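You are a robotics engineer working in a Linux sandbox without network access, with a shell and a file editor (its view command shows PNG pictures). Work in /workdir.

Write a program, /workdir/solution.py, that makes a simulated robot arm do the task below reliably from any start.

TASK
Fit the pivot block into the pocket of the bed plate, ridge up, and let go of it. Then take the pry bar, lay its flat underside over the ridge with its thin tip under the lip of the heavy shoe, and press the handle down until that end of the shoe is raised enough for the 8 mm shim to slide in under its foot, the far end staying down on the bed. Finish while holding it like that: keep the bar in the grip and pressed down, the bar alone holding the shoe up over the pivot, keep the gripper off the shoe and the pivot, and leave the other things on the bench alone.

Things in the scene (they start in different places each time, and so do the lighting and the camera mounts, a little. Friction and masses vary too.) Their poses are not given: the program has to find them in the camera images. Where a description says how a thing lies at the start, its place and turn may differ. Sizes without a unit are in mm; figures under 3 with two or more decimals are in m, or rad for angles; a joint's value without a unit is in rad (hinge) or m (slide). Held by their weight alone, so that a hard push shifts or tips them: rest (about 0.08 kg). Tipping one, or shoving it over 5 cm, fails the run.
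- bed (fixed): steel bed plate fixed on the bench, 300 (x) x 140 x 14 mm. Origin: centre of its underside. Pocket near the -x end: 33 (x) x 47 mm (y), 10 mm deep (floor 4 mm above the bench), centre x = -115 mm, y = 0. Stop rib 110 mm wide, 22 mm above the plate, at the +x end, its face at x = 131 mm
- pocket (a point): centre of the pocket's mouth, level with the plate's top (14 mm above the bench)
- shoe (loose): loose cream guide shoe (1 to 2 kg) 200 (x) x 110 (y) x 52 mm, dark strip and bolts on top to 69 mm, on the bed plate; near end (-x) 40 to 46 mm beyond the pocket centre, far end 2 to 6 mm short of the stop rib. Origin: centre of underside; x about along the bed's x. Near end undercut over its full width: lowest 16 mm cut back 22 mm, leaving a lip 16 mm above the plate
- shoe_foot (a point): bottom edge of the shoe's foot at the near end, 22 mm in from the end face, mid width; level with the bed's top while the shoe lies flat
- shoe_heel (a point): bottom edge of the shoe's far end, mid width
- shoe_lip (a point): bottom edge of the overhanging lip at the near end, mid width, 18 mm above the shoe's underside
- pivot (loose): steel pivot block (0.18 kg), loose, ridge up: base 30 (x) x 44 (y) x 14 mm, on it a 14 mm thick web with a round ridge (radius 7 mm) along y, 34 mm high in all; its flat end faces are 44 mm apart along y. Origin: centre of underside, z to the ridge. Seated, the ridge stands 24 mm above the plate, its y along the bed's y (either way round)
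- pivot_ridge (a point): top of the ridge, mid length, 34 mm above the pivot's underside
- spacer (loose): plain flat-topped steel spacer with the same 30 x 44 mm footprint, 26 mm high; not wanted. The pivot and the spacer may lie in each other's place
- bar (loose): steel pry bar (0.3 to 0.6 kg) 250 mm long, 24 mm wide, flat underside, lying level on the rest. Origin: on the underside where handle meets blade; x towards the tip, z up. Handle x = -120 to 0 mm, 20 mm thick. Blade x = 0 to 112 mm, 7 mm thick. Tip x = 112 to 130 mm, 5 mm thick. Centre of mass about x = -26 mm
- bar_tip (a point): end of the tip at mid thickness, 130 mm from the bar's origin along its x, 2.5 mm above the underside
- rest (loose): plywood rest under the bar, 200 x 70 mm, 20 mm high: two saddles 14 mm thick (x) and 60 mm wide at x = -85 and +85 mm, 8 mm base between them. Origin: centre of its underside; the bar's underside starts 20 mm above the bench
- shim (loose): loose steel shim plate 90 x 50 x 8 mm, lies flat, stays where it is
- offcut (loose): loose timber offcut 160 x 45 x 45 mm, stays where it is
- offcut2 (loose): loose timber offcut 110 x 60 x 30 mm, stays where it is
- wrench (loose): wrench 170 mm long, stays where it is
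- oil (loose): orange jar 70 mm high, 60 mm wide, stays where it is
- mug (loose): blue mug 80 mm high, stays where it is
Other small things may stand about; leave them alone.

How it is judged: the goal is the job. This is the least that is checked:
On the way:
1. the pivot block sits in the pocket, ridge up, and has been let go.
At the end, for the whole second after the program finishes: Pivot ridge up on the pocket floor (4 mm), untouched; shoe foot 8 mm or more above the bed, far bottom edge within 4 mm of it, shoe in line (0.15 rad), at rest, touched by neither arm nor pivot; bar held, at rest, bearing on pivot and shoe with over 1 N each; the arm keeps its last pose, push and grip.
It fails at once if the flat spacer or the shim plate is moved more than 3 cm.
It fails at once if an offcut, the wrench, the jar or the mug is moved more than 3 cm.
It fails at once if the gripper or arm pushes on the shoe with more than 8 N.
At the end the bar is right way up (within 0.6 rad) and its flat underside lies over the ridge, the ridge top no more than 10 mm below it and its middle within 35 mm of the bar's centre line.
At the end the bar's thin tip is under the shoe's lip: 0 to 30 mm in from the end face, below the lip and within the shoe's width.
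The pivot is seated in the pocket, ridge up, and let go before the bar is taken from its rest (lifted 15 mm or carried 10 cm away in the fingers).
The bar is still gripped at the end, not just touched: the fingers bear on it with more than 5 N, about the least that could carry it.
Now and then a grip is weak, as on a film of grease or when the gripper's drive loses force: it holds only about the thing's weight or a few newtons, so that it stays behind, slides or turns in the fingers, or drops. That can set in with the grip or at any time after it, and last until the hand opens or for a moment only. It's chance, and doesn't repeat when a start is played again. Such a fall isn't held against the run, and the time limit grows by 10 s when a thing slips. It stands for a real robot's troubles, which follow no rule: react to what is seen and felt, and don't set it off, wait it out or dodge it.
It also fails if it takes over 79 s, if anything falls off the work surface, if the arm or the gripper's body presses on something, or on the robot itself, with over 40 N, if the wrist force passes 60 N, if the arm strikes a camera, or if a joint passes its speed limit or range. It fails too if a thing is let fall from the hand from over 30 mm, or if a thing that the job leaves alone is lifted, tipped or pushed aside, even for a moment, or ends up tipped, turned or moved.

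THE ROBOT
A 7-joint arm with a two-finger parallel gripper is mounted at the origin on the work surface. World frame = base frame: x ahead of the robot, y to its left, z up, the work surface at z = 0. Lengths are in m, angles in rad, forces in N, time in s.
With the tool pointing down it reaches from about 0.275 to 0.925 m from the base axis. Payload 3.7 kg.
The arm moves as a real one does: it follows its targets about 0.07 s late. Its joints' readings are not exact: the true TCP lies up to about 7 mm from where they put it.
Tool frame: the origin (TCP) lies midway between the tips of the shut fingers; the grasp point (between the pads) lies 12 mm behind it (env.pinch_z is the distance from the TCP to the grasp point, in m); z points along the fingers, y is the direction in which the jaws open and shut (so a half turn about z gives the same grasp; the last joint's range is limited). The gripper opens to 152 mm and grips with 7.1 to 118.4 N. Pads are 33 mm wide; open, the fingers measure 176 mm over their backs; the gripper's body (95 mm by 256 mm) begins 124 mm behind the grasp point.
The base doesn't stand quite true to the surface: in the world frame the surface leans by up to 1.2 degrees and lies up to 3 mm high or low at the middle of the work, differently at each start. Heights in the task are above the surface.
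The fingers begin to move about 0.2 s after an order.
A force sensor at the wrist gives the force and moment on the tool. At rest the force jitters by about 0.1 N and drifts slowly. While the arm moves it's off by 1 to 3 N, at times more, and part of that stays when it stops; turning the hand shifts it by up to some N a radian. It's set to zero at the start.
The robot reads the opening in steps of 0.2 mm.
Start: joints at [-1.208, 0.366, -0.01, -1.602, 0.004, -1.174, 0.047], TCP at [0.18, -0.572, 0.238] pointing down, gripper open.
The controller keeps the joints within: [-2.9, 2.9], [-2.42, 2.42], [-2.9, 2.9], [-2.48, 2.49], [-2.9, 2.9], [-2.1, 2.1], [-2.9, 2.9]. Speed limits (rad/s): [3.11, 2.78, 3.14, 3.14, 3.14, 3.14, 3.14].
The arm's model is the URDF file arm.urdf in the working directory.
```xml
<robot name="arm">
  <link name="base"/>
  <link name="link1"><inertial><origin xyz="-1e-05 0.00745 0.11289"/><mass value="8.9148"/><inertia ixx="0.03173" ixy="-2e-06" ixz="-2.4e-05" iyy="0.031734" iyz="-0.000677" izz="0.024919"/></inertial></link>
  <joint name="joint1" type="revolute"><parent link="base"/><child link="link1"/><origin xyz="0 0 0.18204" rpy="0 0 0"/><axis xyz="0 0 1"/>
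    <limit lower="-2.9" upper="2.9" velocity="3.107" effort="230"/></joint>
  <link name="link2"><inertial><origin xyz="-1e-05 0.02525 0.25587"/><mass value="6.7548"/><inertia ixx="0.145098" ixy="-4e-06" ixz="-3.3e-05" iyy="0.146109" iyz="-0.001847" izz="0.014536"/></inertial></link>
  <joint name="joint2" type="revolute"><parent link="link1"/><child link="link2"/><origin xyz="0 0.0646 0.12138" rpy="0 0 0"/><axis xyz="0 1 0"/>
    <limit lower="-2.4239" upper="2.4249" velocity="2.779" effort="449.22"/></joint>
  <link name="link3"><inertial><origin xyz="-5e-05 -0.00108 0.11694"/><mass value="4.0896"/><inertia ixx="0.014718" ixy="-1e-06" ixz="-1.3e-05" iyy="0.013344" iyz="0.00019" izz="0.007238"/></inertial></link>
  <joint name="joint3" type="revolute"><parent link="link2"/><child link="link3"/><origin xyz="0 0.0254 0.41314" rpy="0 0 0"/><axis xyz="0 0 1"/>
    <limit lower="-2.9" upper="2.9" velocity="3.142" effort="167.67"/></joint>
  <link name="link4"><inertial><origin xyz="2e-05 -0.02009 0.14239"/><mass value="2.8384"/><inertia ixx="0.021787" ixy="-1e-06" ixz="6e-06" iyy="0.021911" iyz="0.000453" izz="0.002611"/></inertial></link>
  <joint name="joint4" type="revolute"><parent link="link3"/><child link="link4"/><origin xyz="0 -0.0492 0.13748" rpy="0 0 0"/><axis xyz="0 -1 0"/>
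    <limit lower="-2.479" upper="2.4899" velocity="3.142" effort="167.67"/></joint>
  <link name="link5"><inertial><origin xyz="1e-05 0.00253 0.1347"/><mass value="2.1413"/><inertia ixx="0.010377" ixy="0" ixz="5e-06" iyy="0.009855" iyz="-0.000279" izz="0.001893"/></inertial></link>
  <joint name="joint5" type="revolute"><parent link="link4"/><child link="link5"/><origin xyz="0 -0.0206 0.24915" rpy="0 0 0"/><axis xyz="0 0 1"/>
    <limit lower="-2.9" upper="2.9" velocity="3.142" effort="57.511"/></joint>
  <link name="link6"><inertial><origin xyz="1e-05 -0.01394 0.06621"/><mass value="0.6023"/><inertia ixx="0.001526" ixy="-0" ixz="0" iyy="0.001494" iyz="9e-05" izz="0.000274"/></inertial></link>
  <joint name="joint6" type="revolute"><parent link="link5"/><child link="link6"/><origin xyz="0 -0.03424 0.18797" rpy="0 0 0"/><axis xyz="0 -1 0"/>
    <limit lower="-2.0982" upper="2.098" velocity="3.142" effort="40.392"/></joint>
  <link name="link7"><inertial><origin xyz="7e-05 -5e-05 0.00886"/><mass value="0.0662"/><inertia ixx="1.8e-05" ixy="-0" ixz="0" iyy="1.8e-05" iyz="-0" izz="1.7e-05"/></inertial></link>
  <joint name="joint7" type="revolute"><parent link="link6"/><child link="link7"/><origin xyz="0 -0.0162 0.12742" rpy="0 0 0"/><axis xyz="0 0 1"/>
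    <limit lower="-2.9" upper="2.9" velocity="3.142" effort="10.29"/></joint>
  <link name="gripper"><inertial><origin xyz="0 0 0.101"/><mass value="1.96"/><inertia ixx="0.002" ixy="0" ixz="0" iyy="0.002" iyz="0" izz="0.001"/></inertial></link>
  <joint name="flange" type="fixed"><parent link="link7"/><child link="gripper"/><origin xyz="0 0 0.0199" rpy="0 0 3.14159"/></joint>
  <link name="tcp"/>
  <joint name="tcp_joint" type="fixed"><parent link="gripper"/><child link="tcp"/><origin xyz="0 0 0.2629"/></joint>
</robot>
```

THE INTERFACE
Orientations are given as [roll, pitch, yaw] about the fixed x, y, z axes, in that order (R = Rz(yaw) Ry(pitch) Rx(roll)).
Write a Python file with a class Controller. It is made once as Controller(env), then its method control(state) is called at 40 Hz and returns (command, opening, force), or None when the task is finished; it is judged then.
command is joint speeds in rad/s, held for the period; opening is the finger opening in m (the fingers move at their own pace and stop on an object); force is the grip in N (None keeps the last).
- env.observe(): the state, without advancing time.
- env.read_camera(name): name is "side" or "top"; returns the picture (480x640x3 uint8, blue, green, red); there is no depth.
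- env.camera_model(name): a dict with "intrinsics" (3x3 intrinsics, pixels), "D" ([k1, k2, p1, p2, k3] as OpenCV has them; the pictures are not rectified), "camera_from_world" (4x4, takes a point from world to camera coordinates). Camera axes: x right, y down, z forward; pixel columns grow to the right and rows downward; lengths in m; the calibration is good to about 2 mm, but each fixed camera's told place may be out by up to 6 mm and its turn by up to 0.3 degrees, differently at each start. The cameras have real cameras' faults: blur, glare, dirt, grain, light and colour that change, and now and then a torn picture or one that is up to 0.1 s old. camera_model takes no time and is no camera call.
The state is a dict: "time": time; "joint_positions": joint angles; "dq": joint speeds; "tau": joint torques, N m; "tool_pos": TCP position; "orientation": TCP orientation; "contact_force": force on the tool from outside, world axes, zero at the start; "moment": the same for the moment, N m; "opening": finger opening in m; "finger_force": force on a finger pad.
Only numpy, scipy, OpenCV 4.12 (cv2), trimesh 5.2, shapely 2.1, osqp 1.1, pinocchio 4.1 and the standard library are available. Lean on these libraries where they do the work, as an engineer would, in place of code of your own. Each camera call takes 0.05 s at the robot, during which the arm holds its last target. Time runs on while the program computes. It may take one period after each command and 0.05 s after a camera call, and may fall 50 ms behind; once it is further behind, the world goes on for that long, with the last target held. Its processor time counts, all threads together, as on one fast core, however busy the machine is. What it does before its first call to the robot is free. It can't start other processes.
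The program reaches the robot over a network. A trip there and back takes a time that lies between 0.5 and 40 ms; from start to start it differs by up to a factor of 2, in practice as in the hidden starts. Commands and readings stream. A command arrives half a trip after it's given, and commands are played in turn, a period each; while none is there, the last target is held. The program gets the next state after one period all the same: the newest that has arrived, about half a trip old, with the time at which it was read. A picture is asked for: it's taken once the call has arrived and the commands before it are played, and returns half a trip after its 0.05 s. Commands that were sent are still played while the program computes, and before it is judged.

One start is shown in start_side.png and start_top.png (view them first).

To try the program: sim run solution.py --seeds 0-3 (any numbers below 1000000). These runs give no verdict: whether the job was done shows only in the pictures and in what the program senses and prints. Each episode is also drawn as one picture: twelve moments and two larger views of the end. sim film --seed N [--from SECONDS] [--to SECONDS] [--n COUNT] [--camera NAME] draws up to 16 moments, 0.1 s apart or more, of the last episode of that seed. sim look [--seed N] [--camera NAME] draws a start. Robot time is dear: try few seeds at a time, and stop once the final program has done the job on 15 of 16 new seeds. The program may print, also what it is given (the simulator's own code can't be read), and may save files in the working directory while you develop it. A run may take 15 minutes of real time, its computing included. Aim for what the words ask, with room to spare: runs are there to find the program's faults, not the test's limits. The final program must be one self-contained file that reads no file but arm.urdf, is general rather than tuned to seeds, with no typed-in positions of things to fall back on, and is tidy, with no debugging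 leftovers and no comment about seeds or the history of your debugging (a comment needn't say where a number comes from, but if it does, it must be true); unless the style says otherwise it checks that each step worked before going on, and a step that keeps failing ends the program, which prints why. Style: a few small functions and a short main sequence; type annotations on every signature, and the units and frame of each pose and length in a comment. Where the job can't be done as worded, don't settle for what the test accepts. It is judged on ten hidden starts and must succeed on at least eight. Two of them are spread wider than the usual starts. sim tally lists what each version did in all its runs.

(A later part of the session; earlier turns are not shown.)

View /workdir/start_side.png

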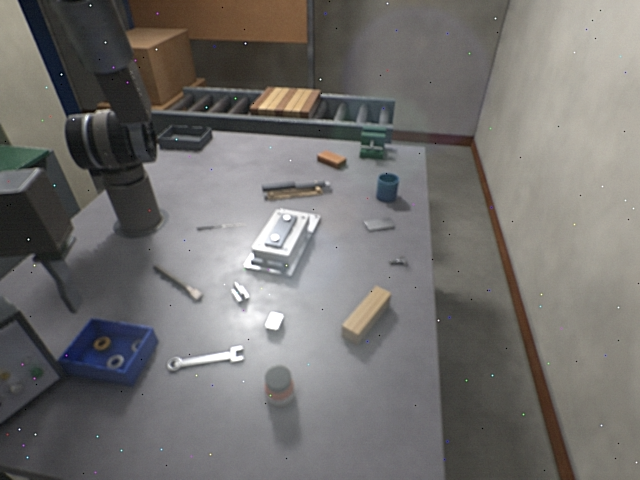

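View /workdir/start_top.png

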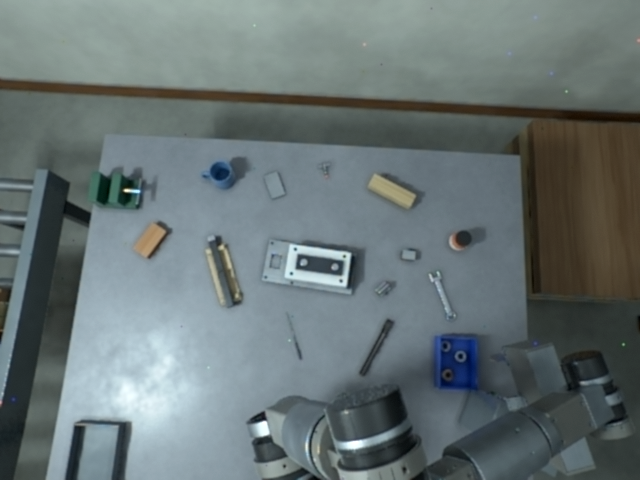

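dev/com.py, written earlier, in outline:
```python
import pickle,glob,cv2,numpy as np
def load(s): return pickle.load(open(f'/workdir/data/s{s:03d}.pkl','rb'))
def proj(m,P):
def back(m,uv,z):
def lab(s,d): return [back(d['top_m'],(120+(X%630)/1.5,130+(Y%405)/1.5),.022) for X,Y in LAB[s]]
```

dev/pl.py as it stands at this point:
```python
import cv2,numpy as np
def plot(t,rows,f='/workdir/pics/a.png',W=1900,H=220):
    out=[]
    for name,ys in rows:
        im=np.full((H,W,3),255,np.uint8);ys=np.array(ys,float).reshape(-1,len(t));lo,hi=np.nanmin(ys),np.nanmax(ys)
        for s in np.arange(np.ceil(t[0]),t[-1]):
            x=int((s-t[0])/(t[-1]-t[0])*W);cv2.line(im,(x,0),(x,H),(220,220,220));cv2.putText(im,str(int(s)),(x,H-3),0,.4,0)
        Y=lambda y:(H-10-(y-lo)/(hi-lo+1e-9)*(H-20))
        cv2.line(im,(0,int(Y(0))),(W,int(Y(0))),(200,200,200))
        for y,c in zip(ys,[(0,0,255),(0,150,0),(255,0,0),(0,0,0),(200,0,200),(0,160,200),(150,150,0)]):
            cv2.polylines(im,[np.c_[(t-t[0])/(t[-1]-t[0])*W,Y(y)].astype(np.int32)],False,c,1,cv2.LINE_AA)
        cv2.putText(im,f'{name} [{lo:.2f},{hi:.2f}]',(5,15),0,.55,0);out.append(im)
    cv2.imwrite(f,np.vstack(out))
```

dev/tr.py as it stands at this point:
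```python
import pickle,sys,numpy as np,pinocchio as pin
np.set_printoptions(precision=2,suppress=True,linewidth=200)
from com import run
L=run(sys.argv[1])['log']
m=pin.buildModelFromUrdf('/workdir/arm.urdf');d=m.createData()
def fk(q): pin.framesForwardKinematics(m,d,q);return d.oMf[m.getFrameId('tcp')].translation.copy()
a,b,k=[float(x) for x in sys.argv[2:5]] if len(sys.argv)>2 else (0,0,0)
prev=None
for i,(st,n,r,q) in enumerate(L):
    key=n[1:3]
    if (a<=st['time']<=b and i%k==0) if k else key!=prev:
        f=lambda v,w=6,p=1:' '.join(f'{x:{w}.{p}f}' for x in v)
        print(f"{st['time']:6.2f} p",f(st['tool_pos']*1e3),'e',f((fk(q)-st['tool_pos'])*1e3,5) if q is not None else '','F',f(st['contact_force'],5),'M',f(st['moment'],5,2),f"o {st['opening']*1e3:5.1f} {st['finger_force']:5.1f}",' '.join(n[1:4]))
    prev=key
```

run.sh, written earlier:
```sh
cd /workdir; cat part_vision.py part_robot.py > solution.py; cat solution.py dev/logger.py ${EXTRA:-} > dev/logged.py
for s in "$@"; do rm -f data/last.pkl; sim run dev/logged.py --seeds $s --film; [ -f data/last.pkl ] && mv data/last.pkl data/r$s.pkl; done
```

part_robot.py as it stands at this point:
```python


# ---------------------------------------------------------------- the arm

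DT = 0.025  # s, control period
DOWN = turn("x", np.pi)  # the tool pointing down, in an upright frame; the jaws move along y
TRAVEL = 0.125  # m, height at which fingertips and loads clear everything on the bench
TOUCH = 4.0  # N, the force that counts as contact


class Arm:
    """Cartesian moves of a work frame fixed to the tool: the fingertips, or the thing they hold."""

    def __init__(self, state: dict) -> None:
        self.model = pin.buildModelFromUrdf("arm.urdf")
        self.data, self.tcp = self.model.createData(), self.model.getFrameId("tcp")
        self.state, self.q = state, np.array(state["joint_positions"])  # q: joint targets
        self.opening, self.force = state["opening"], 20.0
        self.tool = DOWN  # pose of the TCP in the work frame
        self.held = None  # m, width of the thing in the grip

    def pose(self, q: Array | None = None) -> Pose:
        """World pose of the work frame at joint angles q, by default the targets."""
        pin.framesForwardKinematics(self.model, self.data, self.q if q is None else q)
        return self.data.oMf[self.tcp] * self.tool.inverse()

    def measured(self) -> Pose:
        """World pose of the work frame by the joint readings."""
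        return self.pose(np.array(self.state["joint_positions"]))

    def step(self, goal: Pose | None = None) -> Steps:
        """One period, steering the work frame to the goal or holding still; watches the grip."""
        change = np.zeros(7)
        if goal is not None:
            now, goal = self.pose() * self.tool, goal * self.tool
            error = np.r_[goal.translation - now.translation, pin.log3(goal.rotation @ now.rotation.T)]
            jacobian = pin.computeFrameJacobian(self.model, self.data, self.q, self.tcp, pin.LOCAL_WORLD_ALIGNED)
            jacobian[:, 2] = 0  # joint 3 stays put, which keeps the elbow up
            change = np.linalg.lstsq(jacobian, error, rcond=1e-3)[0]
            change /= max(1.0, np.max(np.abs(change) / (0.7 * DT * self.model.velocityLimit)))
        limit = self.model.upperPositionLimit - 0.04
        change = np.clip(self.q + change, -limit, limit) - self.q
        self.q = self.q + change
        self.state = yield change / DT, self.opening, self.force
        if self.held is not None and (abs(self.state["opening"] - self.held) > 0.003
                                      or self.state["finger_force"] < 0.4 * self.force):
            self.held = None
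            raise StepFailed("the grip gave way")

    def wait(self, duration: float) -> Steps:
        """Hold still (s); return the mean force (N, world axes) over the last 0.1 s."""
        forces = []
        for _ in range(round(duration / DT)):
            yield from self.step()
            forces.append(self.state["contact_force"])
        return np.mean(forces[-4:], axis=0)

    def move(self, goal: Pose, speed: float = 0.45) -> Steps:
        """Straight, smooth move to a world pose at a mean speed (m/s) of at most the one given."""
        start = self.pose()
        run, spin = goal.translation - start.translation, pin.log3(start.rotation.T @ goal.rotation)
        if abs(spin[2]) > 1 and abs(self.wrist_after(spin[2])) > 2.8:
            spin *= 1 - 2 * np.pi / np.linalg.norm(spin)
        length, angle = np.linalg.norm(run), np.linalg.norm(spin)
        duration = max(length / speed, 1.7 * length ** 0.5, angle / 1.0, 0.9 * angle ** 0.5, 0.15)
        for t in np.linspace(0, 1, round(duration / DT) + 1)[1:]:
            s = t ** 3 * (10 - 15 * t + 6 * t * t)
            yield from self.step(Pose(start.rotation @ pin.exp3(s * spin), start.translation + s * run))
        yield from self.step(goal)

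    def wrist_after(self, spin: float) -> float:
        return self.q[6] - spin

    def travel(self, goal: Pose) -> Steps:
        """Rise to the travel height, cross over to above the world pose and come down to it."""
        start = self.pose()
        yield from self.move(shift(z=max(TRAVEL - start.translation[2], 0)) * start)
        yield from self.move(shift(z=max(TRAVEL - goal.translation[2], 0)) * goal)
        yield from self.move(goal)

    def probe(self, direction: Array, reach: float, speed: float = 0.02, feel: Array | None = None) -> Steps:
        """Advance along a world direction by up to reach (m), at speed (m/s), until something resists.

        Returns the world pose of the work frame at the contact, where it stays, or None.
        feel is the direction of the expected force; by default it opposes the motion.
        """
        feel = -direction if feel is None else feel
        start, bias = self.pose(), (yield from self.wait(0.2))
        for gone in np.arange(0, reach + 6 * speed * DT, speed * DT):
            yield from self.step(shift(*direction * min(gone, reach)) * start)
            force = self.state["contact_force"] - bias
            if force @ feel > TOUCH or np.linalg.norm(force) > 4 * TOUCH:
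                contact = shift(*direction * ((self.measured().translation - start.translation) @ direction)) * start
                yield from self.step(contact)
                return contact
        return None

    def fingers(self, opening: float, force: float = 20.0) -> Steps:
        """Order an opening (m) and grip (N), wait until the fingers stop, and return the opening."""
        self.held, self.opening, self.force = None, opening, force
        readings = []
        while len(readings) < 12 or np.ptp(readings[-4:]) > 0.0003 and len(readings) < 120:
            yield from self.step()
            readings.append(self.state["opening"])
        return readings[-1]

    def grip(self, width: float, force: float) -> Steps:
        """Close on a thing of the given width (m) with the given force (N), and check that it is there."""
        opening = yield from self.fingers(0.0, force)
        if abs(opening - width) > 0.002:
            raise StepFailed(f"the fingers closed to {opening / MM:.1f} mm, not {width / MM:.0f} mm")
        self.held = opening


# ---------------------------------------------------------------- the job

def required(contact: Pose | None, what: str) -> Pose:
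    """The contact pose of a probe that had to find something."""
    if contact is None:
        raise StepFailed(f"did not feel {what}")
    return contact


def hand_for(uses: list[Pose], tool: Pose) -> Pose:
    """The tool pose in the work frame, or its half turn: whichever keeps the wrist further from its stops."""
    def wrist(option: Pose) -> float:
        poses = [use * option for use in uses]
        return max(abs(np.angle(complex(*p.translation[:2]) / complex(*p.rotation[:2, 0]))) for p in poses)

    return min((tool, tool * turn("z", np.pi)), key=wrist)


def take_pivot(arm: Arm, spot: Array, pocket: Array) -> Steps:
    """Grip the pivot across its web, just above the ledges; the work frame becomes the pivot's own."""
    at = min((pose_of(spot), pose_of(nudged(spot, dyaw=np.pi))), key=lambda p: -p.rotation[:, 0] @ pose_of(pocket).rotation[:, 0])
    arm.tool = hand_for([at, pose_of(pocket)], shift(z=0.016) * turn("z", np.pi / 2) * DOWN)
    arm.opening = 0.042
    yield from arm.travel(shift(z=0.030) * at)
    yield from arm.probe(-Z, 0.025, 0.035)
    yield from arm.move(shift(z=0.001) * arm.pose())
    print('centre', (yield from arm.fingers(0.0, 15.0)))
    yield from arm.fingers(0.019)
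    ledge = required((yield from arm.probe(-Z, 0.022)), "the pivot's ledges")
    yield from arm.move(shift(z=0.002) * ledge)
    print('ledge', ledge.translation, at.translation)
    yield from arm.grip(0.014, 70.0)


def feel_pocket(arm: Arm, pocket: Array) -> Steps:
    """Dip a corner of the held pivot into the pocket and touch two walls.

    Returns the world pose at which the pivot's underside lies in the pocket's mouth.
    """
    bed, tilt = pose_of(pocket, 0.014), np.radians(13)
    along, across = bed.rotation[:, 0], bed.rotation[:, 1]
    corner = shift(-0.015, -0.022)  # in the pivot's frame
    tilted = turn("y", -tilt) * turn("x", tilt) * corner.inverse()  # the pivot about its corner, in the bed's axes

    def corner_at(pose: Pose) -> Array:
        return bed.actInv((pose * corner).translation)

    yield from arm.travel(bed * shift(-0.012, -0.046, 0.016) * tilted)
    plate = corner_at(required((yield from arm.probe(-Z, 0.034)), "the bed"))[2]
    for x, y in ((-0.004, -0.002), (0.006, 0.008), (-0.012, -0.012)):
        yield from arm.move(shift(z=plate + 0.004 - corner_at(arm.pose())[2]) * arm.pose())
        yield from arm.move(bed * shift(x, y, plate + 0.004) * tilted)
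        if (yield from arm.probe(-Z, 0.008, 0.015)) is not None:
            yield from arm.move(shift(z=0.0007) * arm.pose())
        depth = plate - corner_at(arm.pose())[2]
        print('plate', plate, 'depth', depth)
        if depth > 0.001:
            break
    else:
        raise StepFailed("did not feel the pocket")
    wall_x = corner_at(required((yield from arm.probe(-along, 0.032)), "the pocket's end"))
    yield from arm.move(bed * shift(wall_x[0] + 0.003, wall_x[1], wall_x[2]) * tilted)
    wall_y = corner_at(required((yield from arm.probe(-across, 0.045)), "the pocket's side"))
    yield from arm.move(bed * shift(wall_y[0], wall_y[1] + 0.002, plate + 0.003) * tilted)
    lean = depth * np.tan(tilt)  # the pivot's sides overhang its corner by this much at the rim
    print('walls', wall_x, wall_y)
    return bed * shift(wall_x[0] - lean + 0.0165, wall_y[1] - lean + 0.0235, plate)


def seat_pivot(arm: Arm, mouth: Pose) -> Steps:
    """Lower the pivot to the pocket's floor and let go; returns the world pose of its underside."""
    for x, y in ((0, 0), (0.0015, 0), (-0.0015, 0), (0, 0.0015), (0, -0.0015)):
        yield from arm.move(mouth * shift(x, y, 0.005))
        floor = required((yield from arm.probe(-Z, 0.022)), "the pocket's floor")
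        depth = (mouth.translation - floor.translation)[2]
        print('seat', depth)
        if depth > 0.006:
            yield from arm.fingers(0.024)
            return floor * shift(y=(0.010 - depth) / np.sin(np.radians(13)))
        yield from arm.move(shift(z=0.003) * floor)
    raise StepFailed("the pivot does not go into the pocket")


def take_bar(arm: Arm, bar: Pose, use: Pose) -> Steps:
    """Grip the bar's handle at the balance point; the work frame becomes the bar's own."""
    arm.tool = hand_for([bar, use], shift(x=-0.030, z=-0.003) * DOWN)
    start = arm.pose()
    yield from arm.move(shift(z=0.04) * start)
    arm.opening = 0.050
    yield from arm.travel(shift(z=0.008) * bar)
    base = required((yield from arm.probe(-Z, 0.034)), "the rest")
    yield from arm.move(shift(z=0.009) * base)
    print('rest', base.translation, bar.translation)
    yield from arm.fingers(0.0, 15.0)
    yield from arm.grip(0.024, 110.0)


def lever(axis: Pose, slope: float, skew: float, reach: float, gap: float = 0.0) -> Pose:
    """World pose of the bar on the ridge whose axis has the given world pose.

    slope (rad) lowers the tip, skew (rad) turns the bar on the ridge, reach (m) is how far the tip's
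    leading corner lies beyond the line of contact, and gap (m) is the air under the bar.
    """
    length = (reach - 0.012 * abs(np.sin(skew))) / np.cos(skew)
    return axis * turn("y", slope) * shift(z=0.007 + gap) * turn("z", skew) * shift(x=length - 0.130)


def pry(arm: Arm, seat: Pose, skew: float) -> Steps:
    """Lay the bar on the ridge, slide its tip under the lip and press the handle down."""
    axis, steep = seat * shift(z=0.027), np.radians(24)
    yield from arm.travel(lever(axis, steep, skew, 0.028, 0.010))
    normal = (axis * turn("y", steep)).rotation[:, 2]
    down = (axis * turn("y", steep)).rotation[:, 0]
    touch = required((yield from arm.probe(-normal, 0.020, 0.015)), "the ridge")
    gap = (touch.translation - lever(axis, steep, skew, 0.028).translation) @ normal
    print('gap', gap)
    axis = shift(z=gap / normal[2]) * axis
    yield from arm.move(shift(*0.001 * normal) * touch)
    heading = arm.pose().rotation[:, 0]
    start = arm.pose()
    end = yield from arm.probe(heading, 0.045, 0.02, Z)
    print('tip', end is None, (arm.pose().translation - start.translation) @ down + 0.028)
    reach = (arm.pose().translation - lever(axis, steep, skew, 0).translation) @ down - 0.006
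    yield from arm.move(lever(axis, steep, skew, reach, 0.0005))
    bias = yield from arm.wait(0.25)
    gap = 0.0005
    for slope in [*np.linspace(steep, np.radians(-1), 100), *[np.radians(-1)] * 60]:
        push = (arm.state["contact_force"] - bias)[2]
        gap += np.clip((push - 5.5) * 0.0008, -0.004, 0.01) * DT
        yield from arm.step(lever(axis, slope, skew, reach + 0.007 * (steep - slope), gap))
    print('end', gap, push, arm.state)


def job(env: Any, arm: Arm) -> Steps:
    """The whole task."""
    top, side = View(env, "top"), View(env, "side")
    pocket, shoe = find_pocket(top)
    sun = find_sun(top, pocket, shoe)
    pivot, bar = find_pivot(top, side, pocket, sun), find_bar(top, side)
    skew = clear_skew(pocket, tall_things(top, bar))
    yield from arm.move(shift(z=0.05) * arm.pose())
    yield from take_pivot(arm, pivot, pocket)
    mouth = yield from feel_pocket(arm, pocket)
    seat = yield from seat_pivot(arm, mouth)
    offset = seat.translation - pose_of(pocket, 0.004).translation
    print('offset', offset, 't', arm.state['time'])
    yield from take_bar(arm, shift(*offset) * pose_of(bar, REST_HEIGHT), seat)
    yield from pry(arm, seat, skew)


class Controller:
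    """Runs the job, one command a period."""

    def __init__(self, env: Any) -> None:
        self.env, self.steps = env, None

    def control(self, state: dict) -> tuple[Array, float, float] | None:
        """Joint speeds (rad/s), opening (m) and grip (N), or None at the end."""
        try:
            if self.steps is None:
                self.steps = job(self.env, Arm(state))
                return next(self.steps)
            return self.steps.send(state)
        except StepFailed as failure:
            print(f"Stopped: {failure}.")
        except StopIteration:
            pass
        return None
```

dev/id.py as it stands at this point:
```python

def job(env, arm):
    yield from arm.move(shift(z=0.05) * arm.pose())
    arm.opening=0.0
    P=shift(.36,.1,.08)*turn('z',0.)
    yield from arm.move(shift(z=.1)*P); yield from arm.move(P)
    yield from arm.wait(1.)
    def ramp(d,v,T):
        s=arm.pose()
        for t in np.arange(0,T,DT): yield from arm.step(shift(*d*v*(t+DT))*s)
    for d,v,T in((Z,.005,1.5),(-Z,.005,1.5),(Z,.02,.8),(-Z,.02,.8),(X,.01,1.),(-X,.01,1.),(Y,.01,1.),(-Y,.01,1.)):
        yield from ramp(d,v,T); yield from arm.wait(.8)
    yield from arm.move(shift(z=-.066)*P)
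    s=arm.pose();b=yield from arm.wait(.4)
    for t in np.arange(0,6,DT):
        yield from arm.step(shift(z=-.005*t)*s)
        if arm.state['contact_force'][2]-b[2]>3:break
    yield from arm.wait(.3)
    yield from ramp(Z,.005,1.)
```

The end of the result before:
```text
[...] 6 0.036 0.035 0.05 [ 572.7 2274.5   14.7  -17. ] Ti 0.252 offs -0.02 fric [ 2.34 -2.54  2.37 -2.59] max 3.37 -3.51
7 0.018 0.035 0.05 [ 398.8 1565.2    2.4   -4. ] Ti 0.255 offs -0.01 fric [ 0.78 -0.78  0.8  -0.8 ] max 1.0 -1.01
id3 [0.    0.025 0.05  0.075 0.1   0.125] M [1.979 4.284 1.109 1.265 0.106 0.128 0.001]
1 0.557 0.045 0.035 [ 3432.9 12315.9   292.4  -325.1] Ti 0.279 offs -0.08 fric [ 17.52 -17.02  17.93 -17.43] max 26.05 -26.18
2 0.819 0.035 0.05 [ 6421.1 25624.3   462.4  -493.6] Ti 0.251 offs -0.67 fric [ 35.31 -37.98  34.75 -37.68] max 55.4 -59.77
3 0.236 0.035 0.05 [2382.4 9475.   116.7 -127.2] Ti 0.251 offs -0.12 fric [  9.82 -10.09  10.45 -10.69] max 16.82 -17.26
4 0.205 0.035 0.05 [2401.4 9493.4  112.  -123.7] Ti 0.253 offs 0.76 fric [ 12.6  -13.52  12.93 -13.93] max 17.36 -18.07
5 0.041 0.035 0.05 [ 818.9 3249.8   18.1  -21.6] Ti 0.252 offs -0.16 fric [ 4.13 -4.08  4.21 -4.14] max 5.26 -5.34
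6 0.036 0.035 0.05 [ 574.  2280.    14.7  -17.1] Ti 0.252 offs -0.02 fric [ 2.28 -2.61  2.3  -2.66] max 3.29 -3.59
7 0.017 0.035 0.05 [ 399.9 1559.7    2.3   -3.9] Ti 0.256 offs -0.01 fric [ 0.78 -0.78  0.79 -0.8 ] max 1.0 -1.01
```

```bash
cd /workdir; python3 - <<'E'
s=open('part_robot.py').read()
s=s.replace('''TOUCH = 4.0  # N, the force that counts as contact

''','''TOUCH = 4.0  # N, the force that counts as contact
CREEP = 0.005  # m/s for touching downwards, where the arm is stiff: each mm/s gives up to 6 N
GLIDE = 0.014  # m/s for touching sideways, where the wrist gives


class Servo:
    """Offsets to the joint targets that make the joints' PID loops overcome friction at once.

    Without them a joint stands still for some millimetres of travel whenever it turns round.
    The constants were fitted to the joint torques of slow moves.
    """

    STIFFNESS = np.array([3400, 6400, 2390, 2400, 820, 573, 400])  # N m/rad
    DAMPING = np.array([290, 464, 118, 112, 18, 15, 2.4])  # N m s/rad
    FRICTION = np.array([17.3, 36.5, 10.0, 13.0, 4.1, 2.45, 0.78])  # N m
    RESET, LAG = 0.25, 0.05  # s: integral time, and lag of the filter on the targets

    def __init__(self) -> None:
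        self.load = np.zeros((6, 7))  # torque against friction as a share of it: the last periods, newest first
        self.filtered, self.owed = np.zeros(7), np.zeros(7)  # offset (rad); torque the integral has yet to take (N m)

    def offset(self, change: Array, speed: Array, torque: Array) -> Array:
        """Offset (rad) for a change of target (rad), given joint speeds (rad/s) and torques less gravity (N m)."""
        surprise = np.clip(torque / self.FRICTION, -1, 1) - self.load[2:5].mean(0)
        steady = (np.abs(speed) < 0.004) & (np.ptp(self.load, axis=0) < 0.3)
        self.load = np.clip(self.load + 0.5 * steady * surprise, -1, 1)
        load = np.clip(self.load[0] + change / 2e-4, -1, 1)
        self.owed += (load - self.load[0]) * self.FRICTION
        self.load = np.vstack([load, self.load[:-1]])
        last, integral = self.filtered, self.STIFFNESS * DT / self.RESET
        self.filtered = (self.owed + self.DAMPING / DT * last) / (self.DAMPING / DT + self.STIFFNESS + integral)
        self.owed -= integral * self.filtered
        return self.filtered + self.LAG / DT * (self.filtered - last) * 0.8

''')
s=s.replace('''        self.opening, self.force = state["opening"], 20.0
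''','''        self.servo, self.sent = Servo(), self.q  # sent: the targets with the servo's offsets
        self.opening, self.force = state["opening"], 20.0
''')
s=s.replace('''        self.q = self.q + change
        self.state = yield change / DT, self.opening, self.force
''','''        self.q = self.q + change
        torque = self.state["tau"] - pin.computeGeneralizedGravity(self.model, self.data, self.q)
        last, self.sent = self.sent, self.q + self.servo.offset(change, self.state["dq"], torque)
        self.state = yield (self.sent - last) / DT, self.opening, self.force
''')
s=s.replace('''    def move(self''','''    def synchronise(self) -> Steps:
        """Find the targets that the joints were left with, from how fast their integrators wind up."""
        first = self.state
        yield from self.wait(0.25)
        rate = (self.state["tau"] - first["tau"]) / (self.state["time"] - first["time"])
        self.q = self.sent = self.state["joint_positions"] + rate * Servo.RESET / Servo.STIFFNESS

    def move(self''')
open('part_robot.py','w').write(s)
s=open('dev/id.py').read()
s=s.replace("def job(env, arm):\n","def job(env, arm):\n    yield from arm.synchronise();print(arm.q*1e3)\n").replace("shift(.36,.1,.08)","shift(.55,.1,.12)").replace("yield from arm.wait(.8)","yield from arm.wait(.4)")
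s=s[:s.index("    yield from arm.move(shift(z=-.066)")]+'''    for d in(Z*.002,-Z*.004,X*.003,Y*.003,-X*.01,Z*.01):
        yield from arm.move(shift(*d)*arm.pose());yield from arm.wait(.2)
'''
open('dev/id.py','w').write(s)
E
cat > dev/p3.py <<'E'
from com import *;from pl import *
import pinocchio as pin,sys
m=pin.buildModelFromUrdf('arm.urdf');d=m.createData()
def fk(q): pin.framesForwardKinematics(m,d,q);return d.oMf[m.getFrameId('tcp')].translation.copy()
L=[l for l in run(sys.argv[1])['log'] if l[3] is not None and float(sys.argv[2])<l[0]['time']<float(sys.argv[3])]
t=np.array([l[0]['time'] for l in L]);g=lambda k:np.array([l[0][k] for l in L]);p=g('tool_pos')*1e3;r=np.array([fk(l[3]) for l in L])*1e3
rd=np.array([np.interp(t-.095,t,x) for x in r.T]).T
plot(t,[('pos',(p-p[0]).T),('err',np.clip(p-rd,-3,3).T),('vel',np.clip(np.gradient(p,t,axis=0),-25,25).T),('F',g('contact_force').T),('M',g('moment').T),('open/ff',[g('opening')*1e3,g('finger_force')])],H=200)
E
EXTRA=dev/id.py bash dev/run.sh 1; python3 dev/p3.py 1 2.3 30
```

View /workdir/pics/a.png

```text
seed 1: ran (19.35 s)
  peaks (forces smoothed over 0.04 s; joint_speed as a share of its limit): {'wrist_N': 3.69, 'joint_speed': 0.63}
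  printed:
    [-1208.2182   366.2027   -10.0159 -1602.6047     3.9878 -1173.6827    46.7547]
seed 1 drawn, picture: /workdir/pics/film_32_1.png
1 run
```

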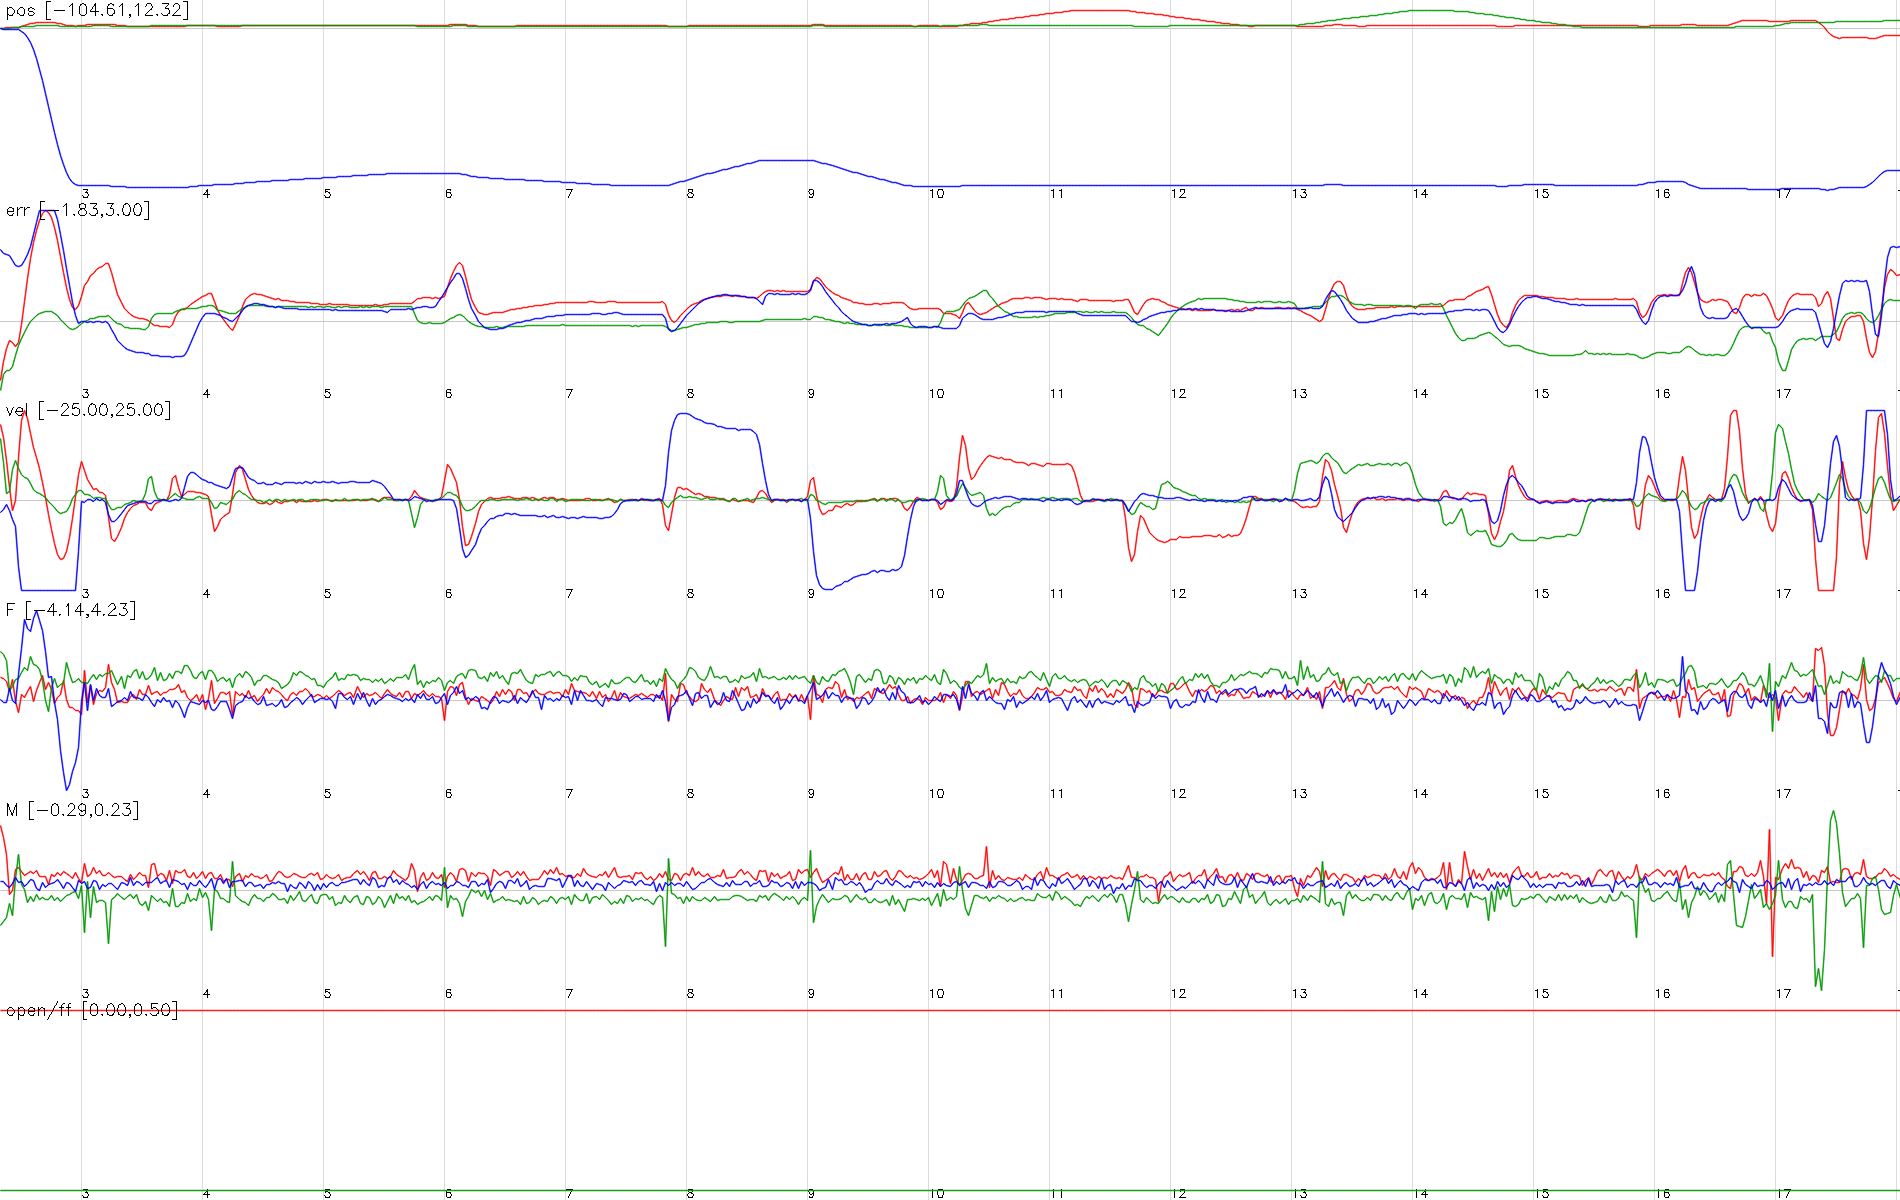

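```bash
cd /workdir; python3 - <<'E'
import sys;sys.path.insert(0,'dev')
from com import *
np.set_printoptions(precision=2,suppress=True,linewidth=200)
L=run(1)['log']
for i in list(range(0,12,2)):print(L[i][0]['time'],L[i][0]['tau'],L[i][0]['joint_positions']*1e3)
for i in (155,215,295,350,440,520): print(L[i][0]['time'],(L[i][0]['joint_positions']-L[i][3])*1e3)
E
```

```text
0.0 [  0.75 -66.48  -1.98  21.25  -1.04  -0.05   0.01] [-1208.22   366.86   -10.02 -1602.58     4.02 -1173.69    46.8 ]
0.05 [  0.77 -67.34  -2.    21.24  -1.05  -0.05   0.02] [-1208.21   366.85   -10.02 -1602.57     4.02 -1173.7     46.82]
0.1 [  0.75 -68.17  -2.02  21.23  -1.05  -0.05   0.01] [-1208.23   366.86   -10.03 -1602.58     4.02 -1173.69    46.8 ]
0.15 [  0.75 -69.01  -1.99  21.22  -1.04  -0.06   0.  ] [-1208.23   366.86   -10.03 -1602.6      4.02 -1173.7     46.8 ]
0.2 [  0.8  -69.89  -1.99  21.24  -1.05  -0.06  -0.  ] [-1208.22   366.85   -10.04 -1602.58     4.03 -1173.69    46.78]
0.25 [  0.75 -70.73  -1.99  21.21  -1.05  -0.05  -0.01] [-1208.22   366.87   -10.01 -1602.59     4.   -1173.68    46.8 ]
3.875 [0.03 1.84 0.02 0.83 0.69 0.6  0.04]
5.375 [-0.01  0.5   0.02  0.38  0.87  0.9  -0.11]
7.375 [ 0.02 -0.2   0.02  0.88 -0.77 -0.39  0.05]
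8.75 [-0.01 -0.62  0.01  1.11 -0.41 -0.11 -0.03]
11.0 [ 0.11 -1.21  0.03 -1.14  0.53  0.72  0.37]
13.0 [-0.94 -0.53  0.02  0.25  0.65  0.17 -1.21]
```

```bash
cd /workdir; python3 - <<'E'
s=open('part_robot.py').read()
a=s.index("    def synchronise");b=s.index("    def move(self")
s=s[:a]+s[b:]
a=s.index("    def probe");b=s.index("    def fingers")
s=s[:a]+'''    def probe(self, direction: Array, reach: float, speed: float = CREEP, feel: Array | None = None) -> Steps:
        """Advance along a world direction by up to reach (m), at speed (m/s), until something resists.

        Returns the measured world pose of the work frame at the contact, and eases off; None if nothing is met.
        feel is the direction of the expected force; by default it opposes the motion.
        """
        feel = -direction if feel is None else feel
        start, bias = self.pose(), (yield from self.wait(0.25))
        trim = np.zeros(3)  # m, holds the joint readings on the line
        for gone in np.arange(0, reach + 4 * speed * DT, speed * DT):
            yield from self.step(shift(*direction * min(gone, reach) + trim) * start)
            force, stray = self.state["contact_force"] - bias, self.measured().translation - start.translation
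            if force @ feel > TOUCH or np.linalg.norm(force) > 3 * TOUCH:
                contact = self.measured()
                yield from self.step(shift(*direction * (stray @ direction - 0.001) + trim) * start)
                return contact
            trim -= 0.05 * (stray - direction * (stray @ direction))
        return None

'''+s[b:]
a=s.index("    arm.opening = 0.042");b=s.index("def feel_pocket")
s=s[:a]+'''    arm.opening = 0.046
    yield from arm.travel(shift(z=0.012) * at)
    while (yield from arm.fingers(0.0, 12.0)) < 0.008:
        if arm.pose().translation[2] < 0:
            raise StepFailed("the pivot is not between the fingers")
        yield from arm.fingers(0.046)
        yield from arm.move(shift(z=-0.007) * arm.pose())
    print('centre', arm.state['opening'])
    yield from arm.fingers(0.019)
    ledge = required((yield from arm.probe(-Z, 0.026)), "the pivot's ledges")
    yield from arm.move(shift(z=ledge.translation[2] + 0.002 - arm.pose().translation[2]) * arm.pose())
    print('ledge', ledge.translation, at.translation)
    yield from arm.grip(0.014, 90.0)
    return ledge.translation[2] + 0.002


'''+s[b:]
s=s.replace("def feel_pocket(arm: Arm, pocket: Array)","def feel_pocket(arm: Arm, pocket: Array, bench: float)").replace("pose_of(pocket, 0.014), np","pose_of(pocket, 0.014 + bench), np")
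s=s.replace("arm.probe(-Z, 0.008, 0.015)) is not None:\n            yield from arm.move(shift(z=0.0007) * arm.pose())","arm.probe(-Z, 0.008)) is not None:\n            pass")
s=s.replace("probe(-along, 0.032)","probe(-along, 0.032, GLIDE)").replace("probe(-across, 0.045)","probe(-across, 0.045, GLIDE)")
s=s.replace("    yield from take_pivot(arm, pivot, pocket)\n    mouth = yield from feel_pocket(arm, pocket)","    bench = yield from take_pivot(arm, pivot, pocket)\n    mouth = yield from feel_pocket(arm, pocket, bench / 2)")
s=s.replace("arm.probe(-normal, 0.020, 0.015)","arm.probe(-normal, 0.020, 0.008)").replace("heading, 0.045, 0.02, Z","heading, 0.045, GLIDE, Z")
s=s.replace("arm.travel(shift(z=0.008) * bar)","arm.travel(shift(z=0.002) * bar)").replace("shift(z=0.009) * base","shift(z=0.008) * arm.pose()")
open('part_robot.py','w').write(s)
E
bash dev/run.sh 1; python3 dev/tr.py 1;python3 dev/p3.py 1 4 60
```

View /workdir/pics/a.png

```text
seed 1: ran (19.32 s, 2.69 s of it while the program computed)
  peaks (forces smoothed over 0.04 s; joint_speed as a share of its limit): {'wrist_N': 7.45, 'joint_speed': 0.63}
  printed:
    CAND 27 [(5.5, [0.393, -0.315, 1.215]), (-0.6, [0.611, 0.5, 1.429]), (-2.0, [0.41, -0.037, 0.277])]
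    centre 0.014
    ledge [ 0.3934 -0.3152  0.0048] [ 0.3932 -0.3154  0.    ]
    Stopped: did not feel the bed.
seed 1 drawn, picture: /workdir/pics/film_33_1.png
1 run
  0.00 p  180.0 -571.8  237.8 e  -0.0   0.0   0.1 F   0.0   0.0   0.0 M  0.01 -0.01  0.00 o 152.5   0.0 move:463 step:439
  3.59 p  180.4 -572.6  286.6 e  -0.4   0.7   1.2 F   0.1   0.1   2.6 M -0.00  0.00  0.01 o 152.5   0.0 move:464 step:439
  3.62 p  180.5 -572.8  288.8 e  -0.5   1.0  -1.0 F   0.5  -0.2   2.8 M -0.01  0.00 -0.00 o 152.5   0.0 take_pivot:535 travel:472 move:463
  3.79 p  180.3 -572.3  290.1 e  -0.3   0.5  -2.4 F   0.1   0.4  -0.0 M  0.01  0.01  0.01 o 152.5   0.0 take_pivot:535 travel:473 move:463
  4.84 p  394.8 -316.8  145.0 e  -1.6   1.3  -4.1 F   1.7   2.0  -0.4 M  0.17 -0.15  0.01 o  46.0   0.0 take_pivot:535 travel:474 move:463
  5.44 p  392.2 -314.6   27.1 e   1.0  -0.8   0.9 F   0.2   0.9  -3.2 M  0.04  0.01 -0.01 o  46.0   0.0 take_pivot:536 fingers:500 step:439
  5.92 p  393.6 -315.3   27.7 e  -0.4  -0.1   0.3 F  -0.1   0.5  -1.9 M -0.01  0.01 -0.00 o  14.0  12.0 take_pivot:542 fingers:500 step:439
  6.34 p  394.1 -316.1   28.6 e  -0.9   0.7  -0.6 F  -0.1   1.1  -0.1 M  0.03 -0.02 -0.00 o  19.0   0.0 take_pivot:543 probe:483 wait:449
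  6.59 p  394.1 -316.1   28.6 e  -0.9   0.7  -0.6 F   0.2   0.9  -0.1 M  0.04 -0.01  0.02 o  19.0   0.0 take_pivot:543 probe:486 step:439
  8.22 p  393.4 -315.2   20.8 e  -0.5   0.1   1.0 F  -0.0   1.4   6.8 M  0.05  0.20  0.02 o  19.0   3.5 take_pivot:543 probe:490 step:439
  8.24 p  393.4 -315.2   20.7 e  -0.5   0.1   1.1 F  -0.3   1.0   9.9 M  0.03  0.26  0.01 o  19.0   5.0 take_pivot:544 move:463 step:439
  8.39 p  393.1 -314.9   22.1 e  -0.2  -0.2   0.6 F   0.4   0.6   0.4 M  0.01  0.01  0.03 o  19.0   0.0 take_pivot:544 move:464 step:439
  8.42 p  393.1 -314.9   22.4 e  -0.2  -0.2   0.4 F   0.4   0.8   0.6 M  0.03 -0.01 -0.01 o  19.0   0.0 take_pivot:546 grip:506 fingers:500
  8.77 p  393.7 -315.2   23.2 e  -0.7   0.2  -0.3 F   0.7   0.8  -1.6 M  0.04 -0.04  0.01 o  13.5  89.9 feel_pocket:563 travel:472 move:463
  9.37 p  396.1 -316.0  144.9 e  -3.1   0.9  -3.9 F   0.8  -0.1   2.2 M -0.02 -0.03  0.02 o  13.5  89.9 feel_pocket:563 travel:473 move:463
 10.34 p  465.2  -15.4  141.3 e  -1.4  -1.6  -1.2 F   0.6   3.2  -1.5 M  0.70  0.70  0.09 o  13.5  89.9 feel_pocket:563 travel:474 move:463
 10.87 p  478.1  -14.6   62.0 e   3.2   0.4   2.2 F   1.2   2.5  -4.3 M  0.64  0.62  0.09 o  13.5  89.9 feel_pocket:564 probe:483 wait:449
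 11.12 p  480.2  -14.2   62.1 e   1.1  -0.1   2.2 F   0.1   1.3  -2.0 M  0.46  0.81  0.04 o  13.5  89.9 feel_pocket:564 probe:486 step:439
 18.02 p  475.2  -14.2  322.0 e  F  -0.5   1.4  -1.5 M  0.21  1.78  0.03 o  13.5  89.9
```

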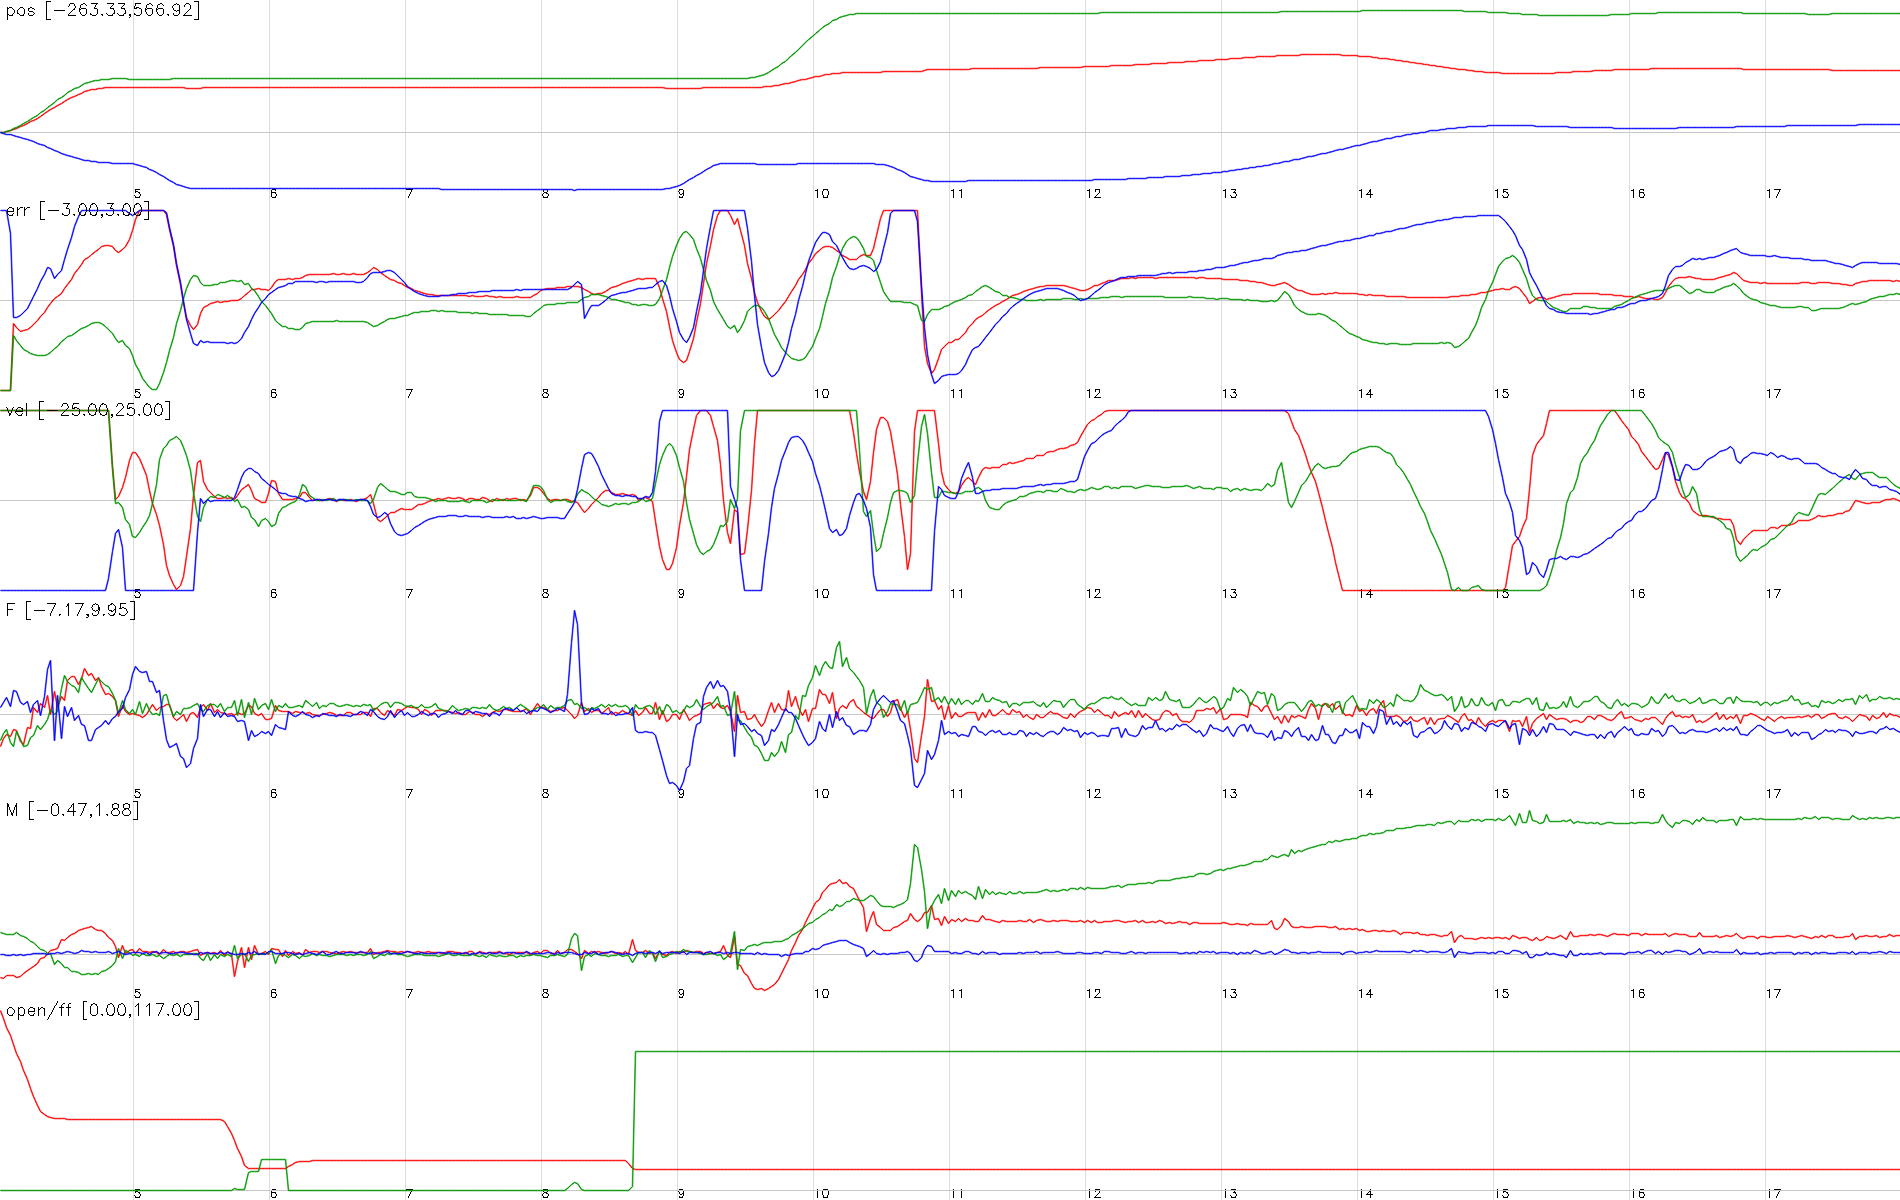

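```bash
cd /workdir; python3 - <<'E'
import sys;sys.path.insert(0,'dev')
from com import *
np.set_printoptions(precision=3,suppress=True,linewidth=200)
L=run(1)['log']
for l in L[::12]:
  if 8.5<l[0]['time']<15:print(round(l[0]['time'],2),l[3],l[0]['orientation'])
E
```

```text
8.62 [-0.608  0.481 -0.01  -2.054  0.008 -0.607 -0.268] [ 3.142 -0.001 -0.356]
8.92 [-0.608  0.448 -0.01  -2.041  0.007 -0.653 -0.267] [-3.141  0.002 -0.356]
9.22 [-0.608  0.312 -0.01  -1.957  0.004 -0.872 -0.264] [-3.139 -0.003 -0.357]
9.52 [-0.578  0.288 -0.01  -1.98  -0.001 -0.859 -0.262] [ 3.139 -0.008 -0.352]
9.82 [-0.236  0.147 -0.01  -2.2   -0.106 -0.649 -0.133] [ 3.084 -0.085 -0.154]
10.12 [ 0.169  0.102 -0.01  -2.333 -0.402 -0.5    0.23 ] [ 2.95  -0.203  0.218]
10.42 [ 0.208  0.112 -0.01  -2.349 -0.457 -0.476  0.291] [ 2.908 -0.222  0.322]
10.72 [ 0.17   0.262 -0.01  -2.45  -0.883 -0.25   0.71 ] [ 2.906 -0.231  0.317]
11.02 [ 0.163  0.273 -0.01  -2.45  -0.944 -0.236  0.767] [ 2.905 -0.238  0.321]
11.32 [ 0.161  0.275 -0.01  -2.45  -0.957 -0.233  0.778] [ 2.905 -0.242  0.322]
11.62 [ 0.159  0.277 -0.01  -2.45  -0.982 -0.228  0.8  ] [ 2.904 -0.249  0.321]
11.92 [ 0.155  0.275 -0.01  -2.45  -1.016 -0.222  0.832] [ 2.902 -0.257  0.322]
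12.22 [ 0.149  0.269 -0.01  -2.45  -1.064 -0.214  0.875] [ 2.899 -0.274  0.322]
12.52 [ 0.141  0.255 -0.01  -2.45  -1.127 -0.205  0.933] [ 2.894 -0.299  0.324]
12.82 [ 0.132  0.229 -0.01  -2.45  -1.198 -0.196  0.996] [ 2.886 -0.335  0.327]
13.12 [ 0.124  0.188 -0.01  -2.45  -1.256 -0.189  1.047] [ 2.874 -0.383  0.331]
13.42 [ 0.124  0.125 -0.01  -2.45  -1.259 -0.19   1.05 ] [ 2.859 -0.442  0.337]
13.72 [ 0.142  0.038 -0.01  -2.45  -1.164 -0.206  0.969] [ 2.843 -0.507  0.343]
14.02 [ 0.18  -0.072 -0.01  -2.45  -0.979 -0.247  0.813] [ 2.835 -0.571  0.347]
14.32 [ 0.221 -0.193 -0.01  -2.45  -0.781 -0.312  0.644] [ 2.839 -0.623  0.346]
14.62 [ 0.24  -0.301 -0.01  -2.45  -0.628 -0.382  0.5  ] [ 2.85  -0.655  0.342]
14.92 [ 0.224 -0.366 -0.01  -2.45  -0.532 -0.423  0.388] [ 2.854 -0.668  0.344]
```

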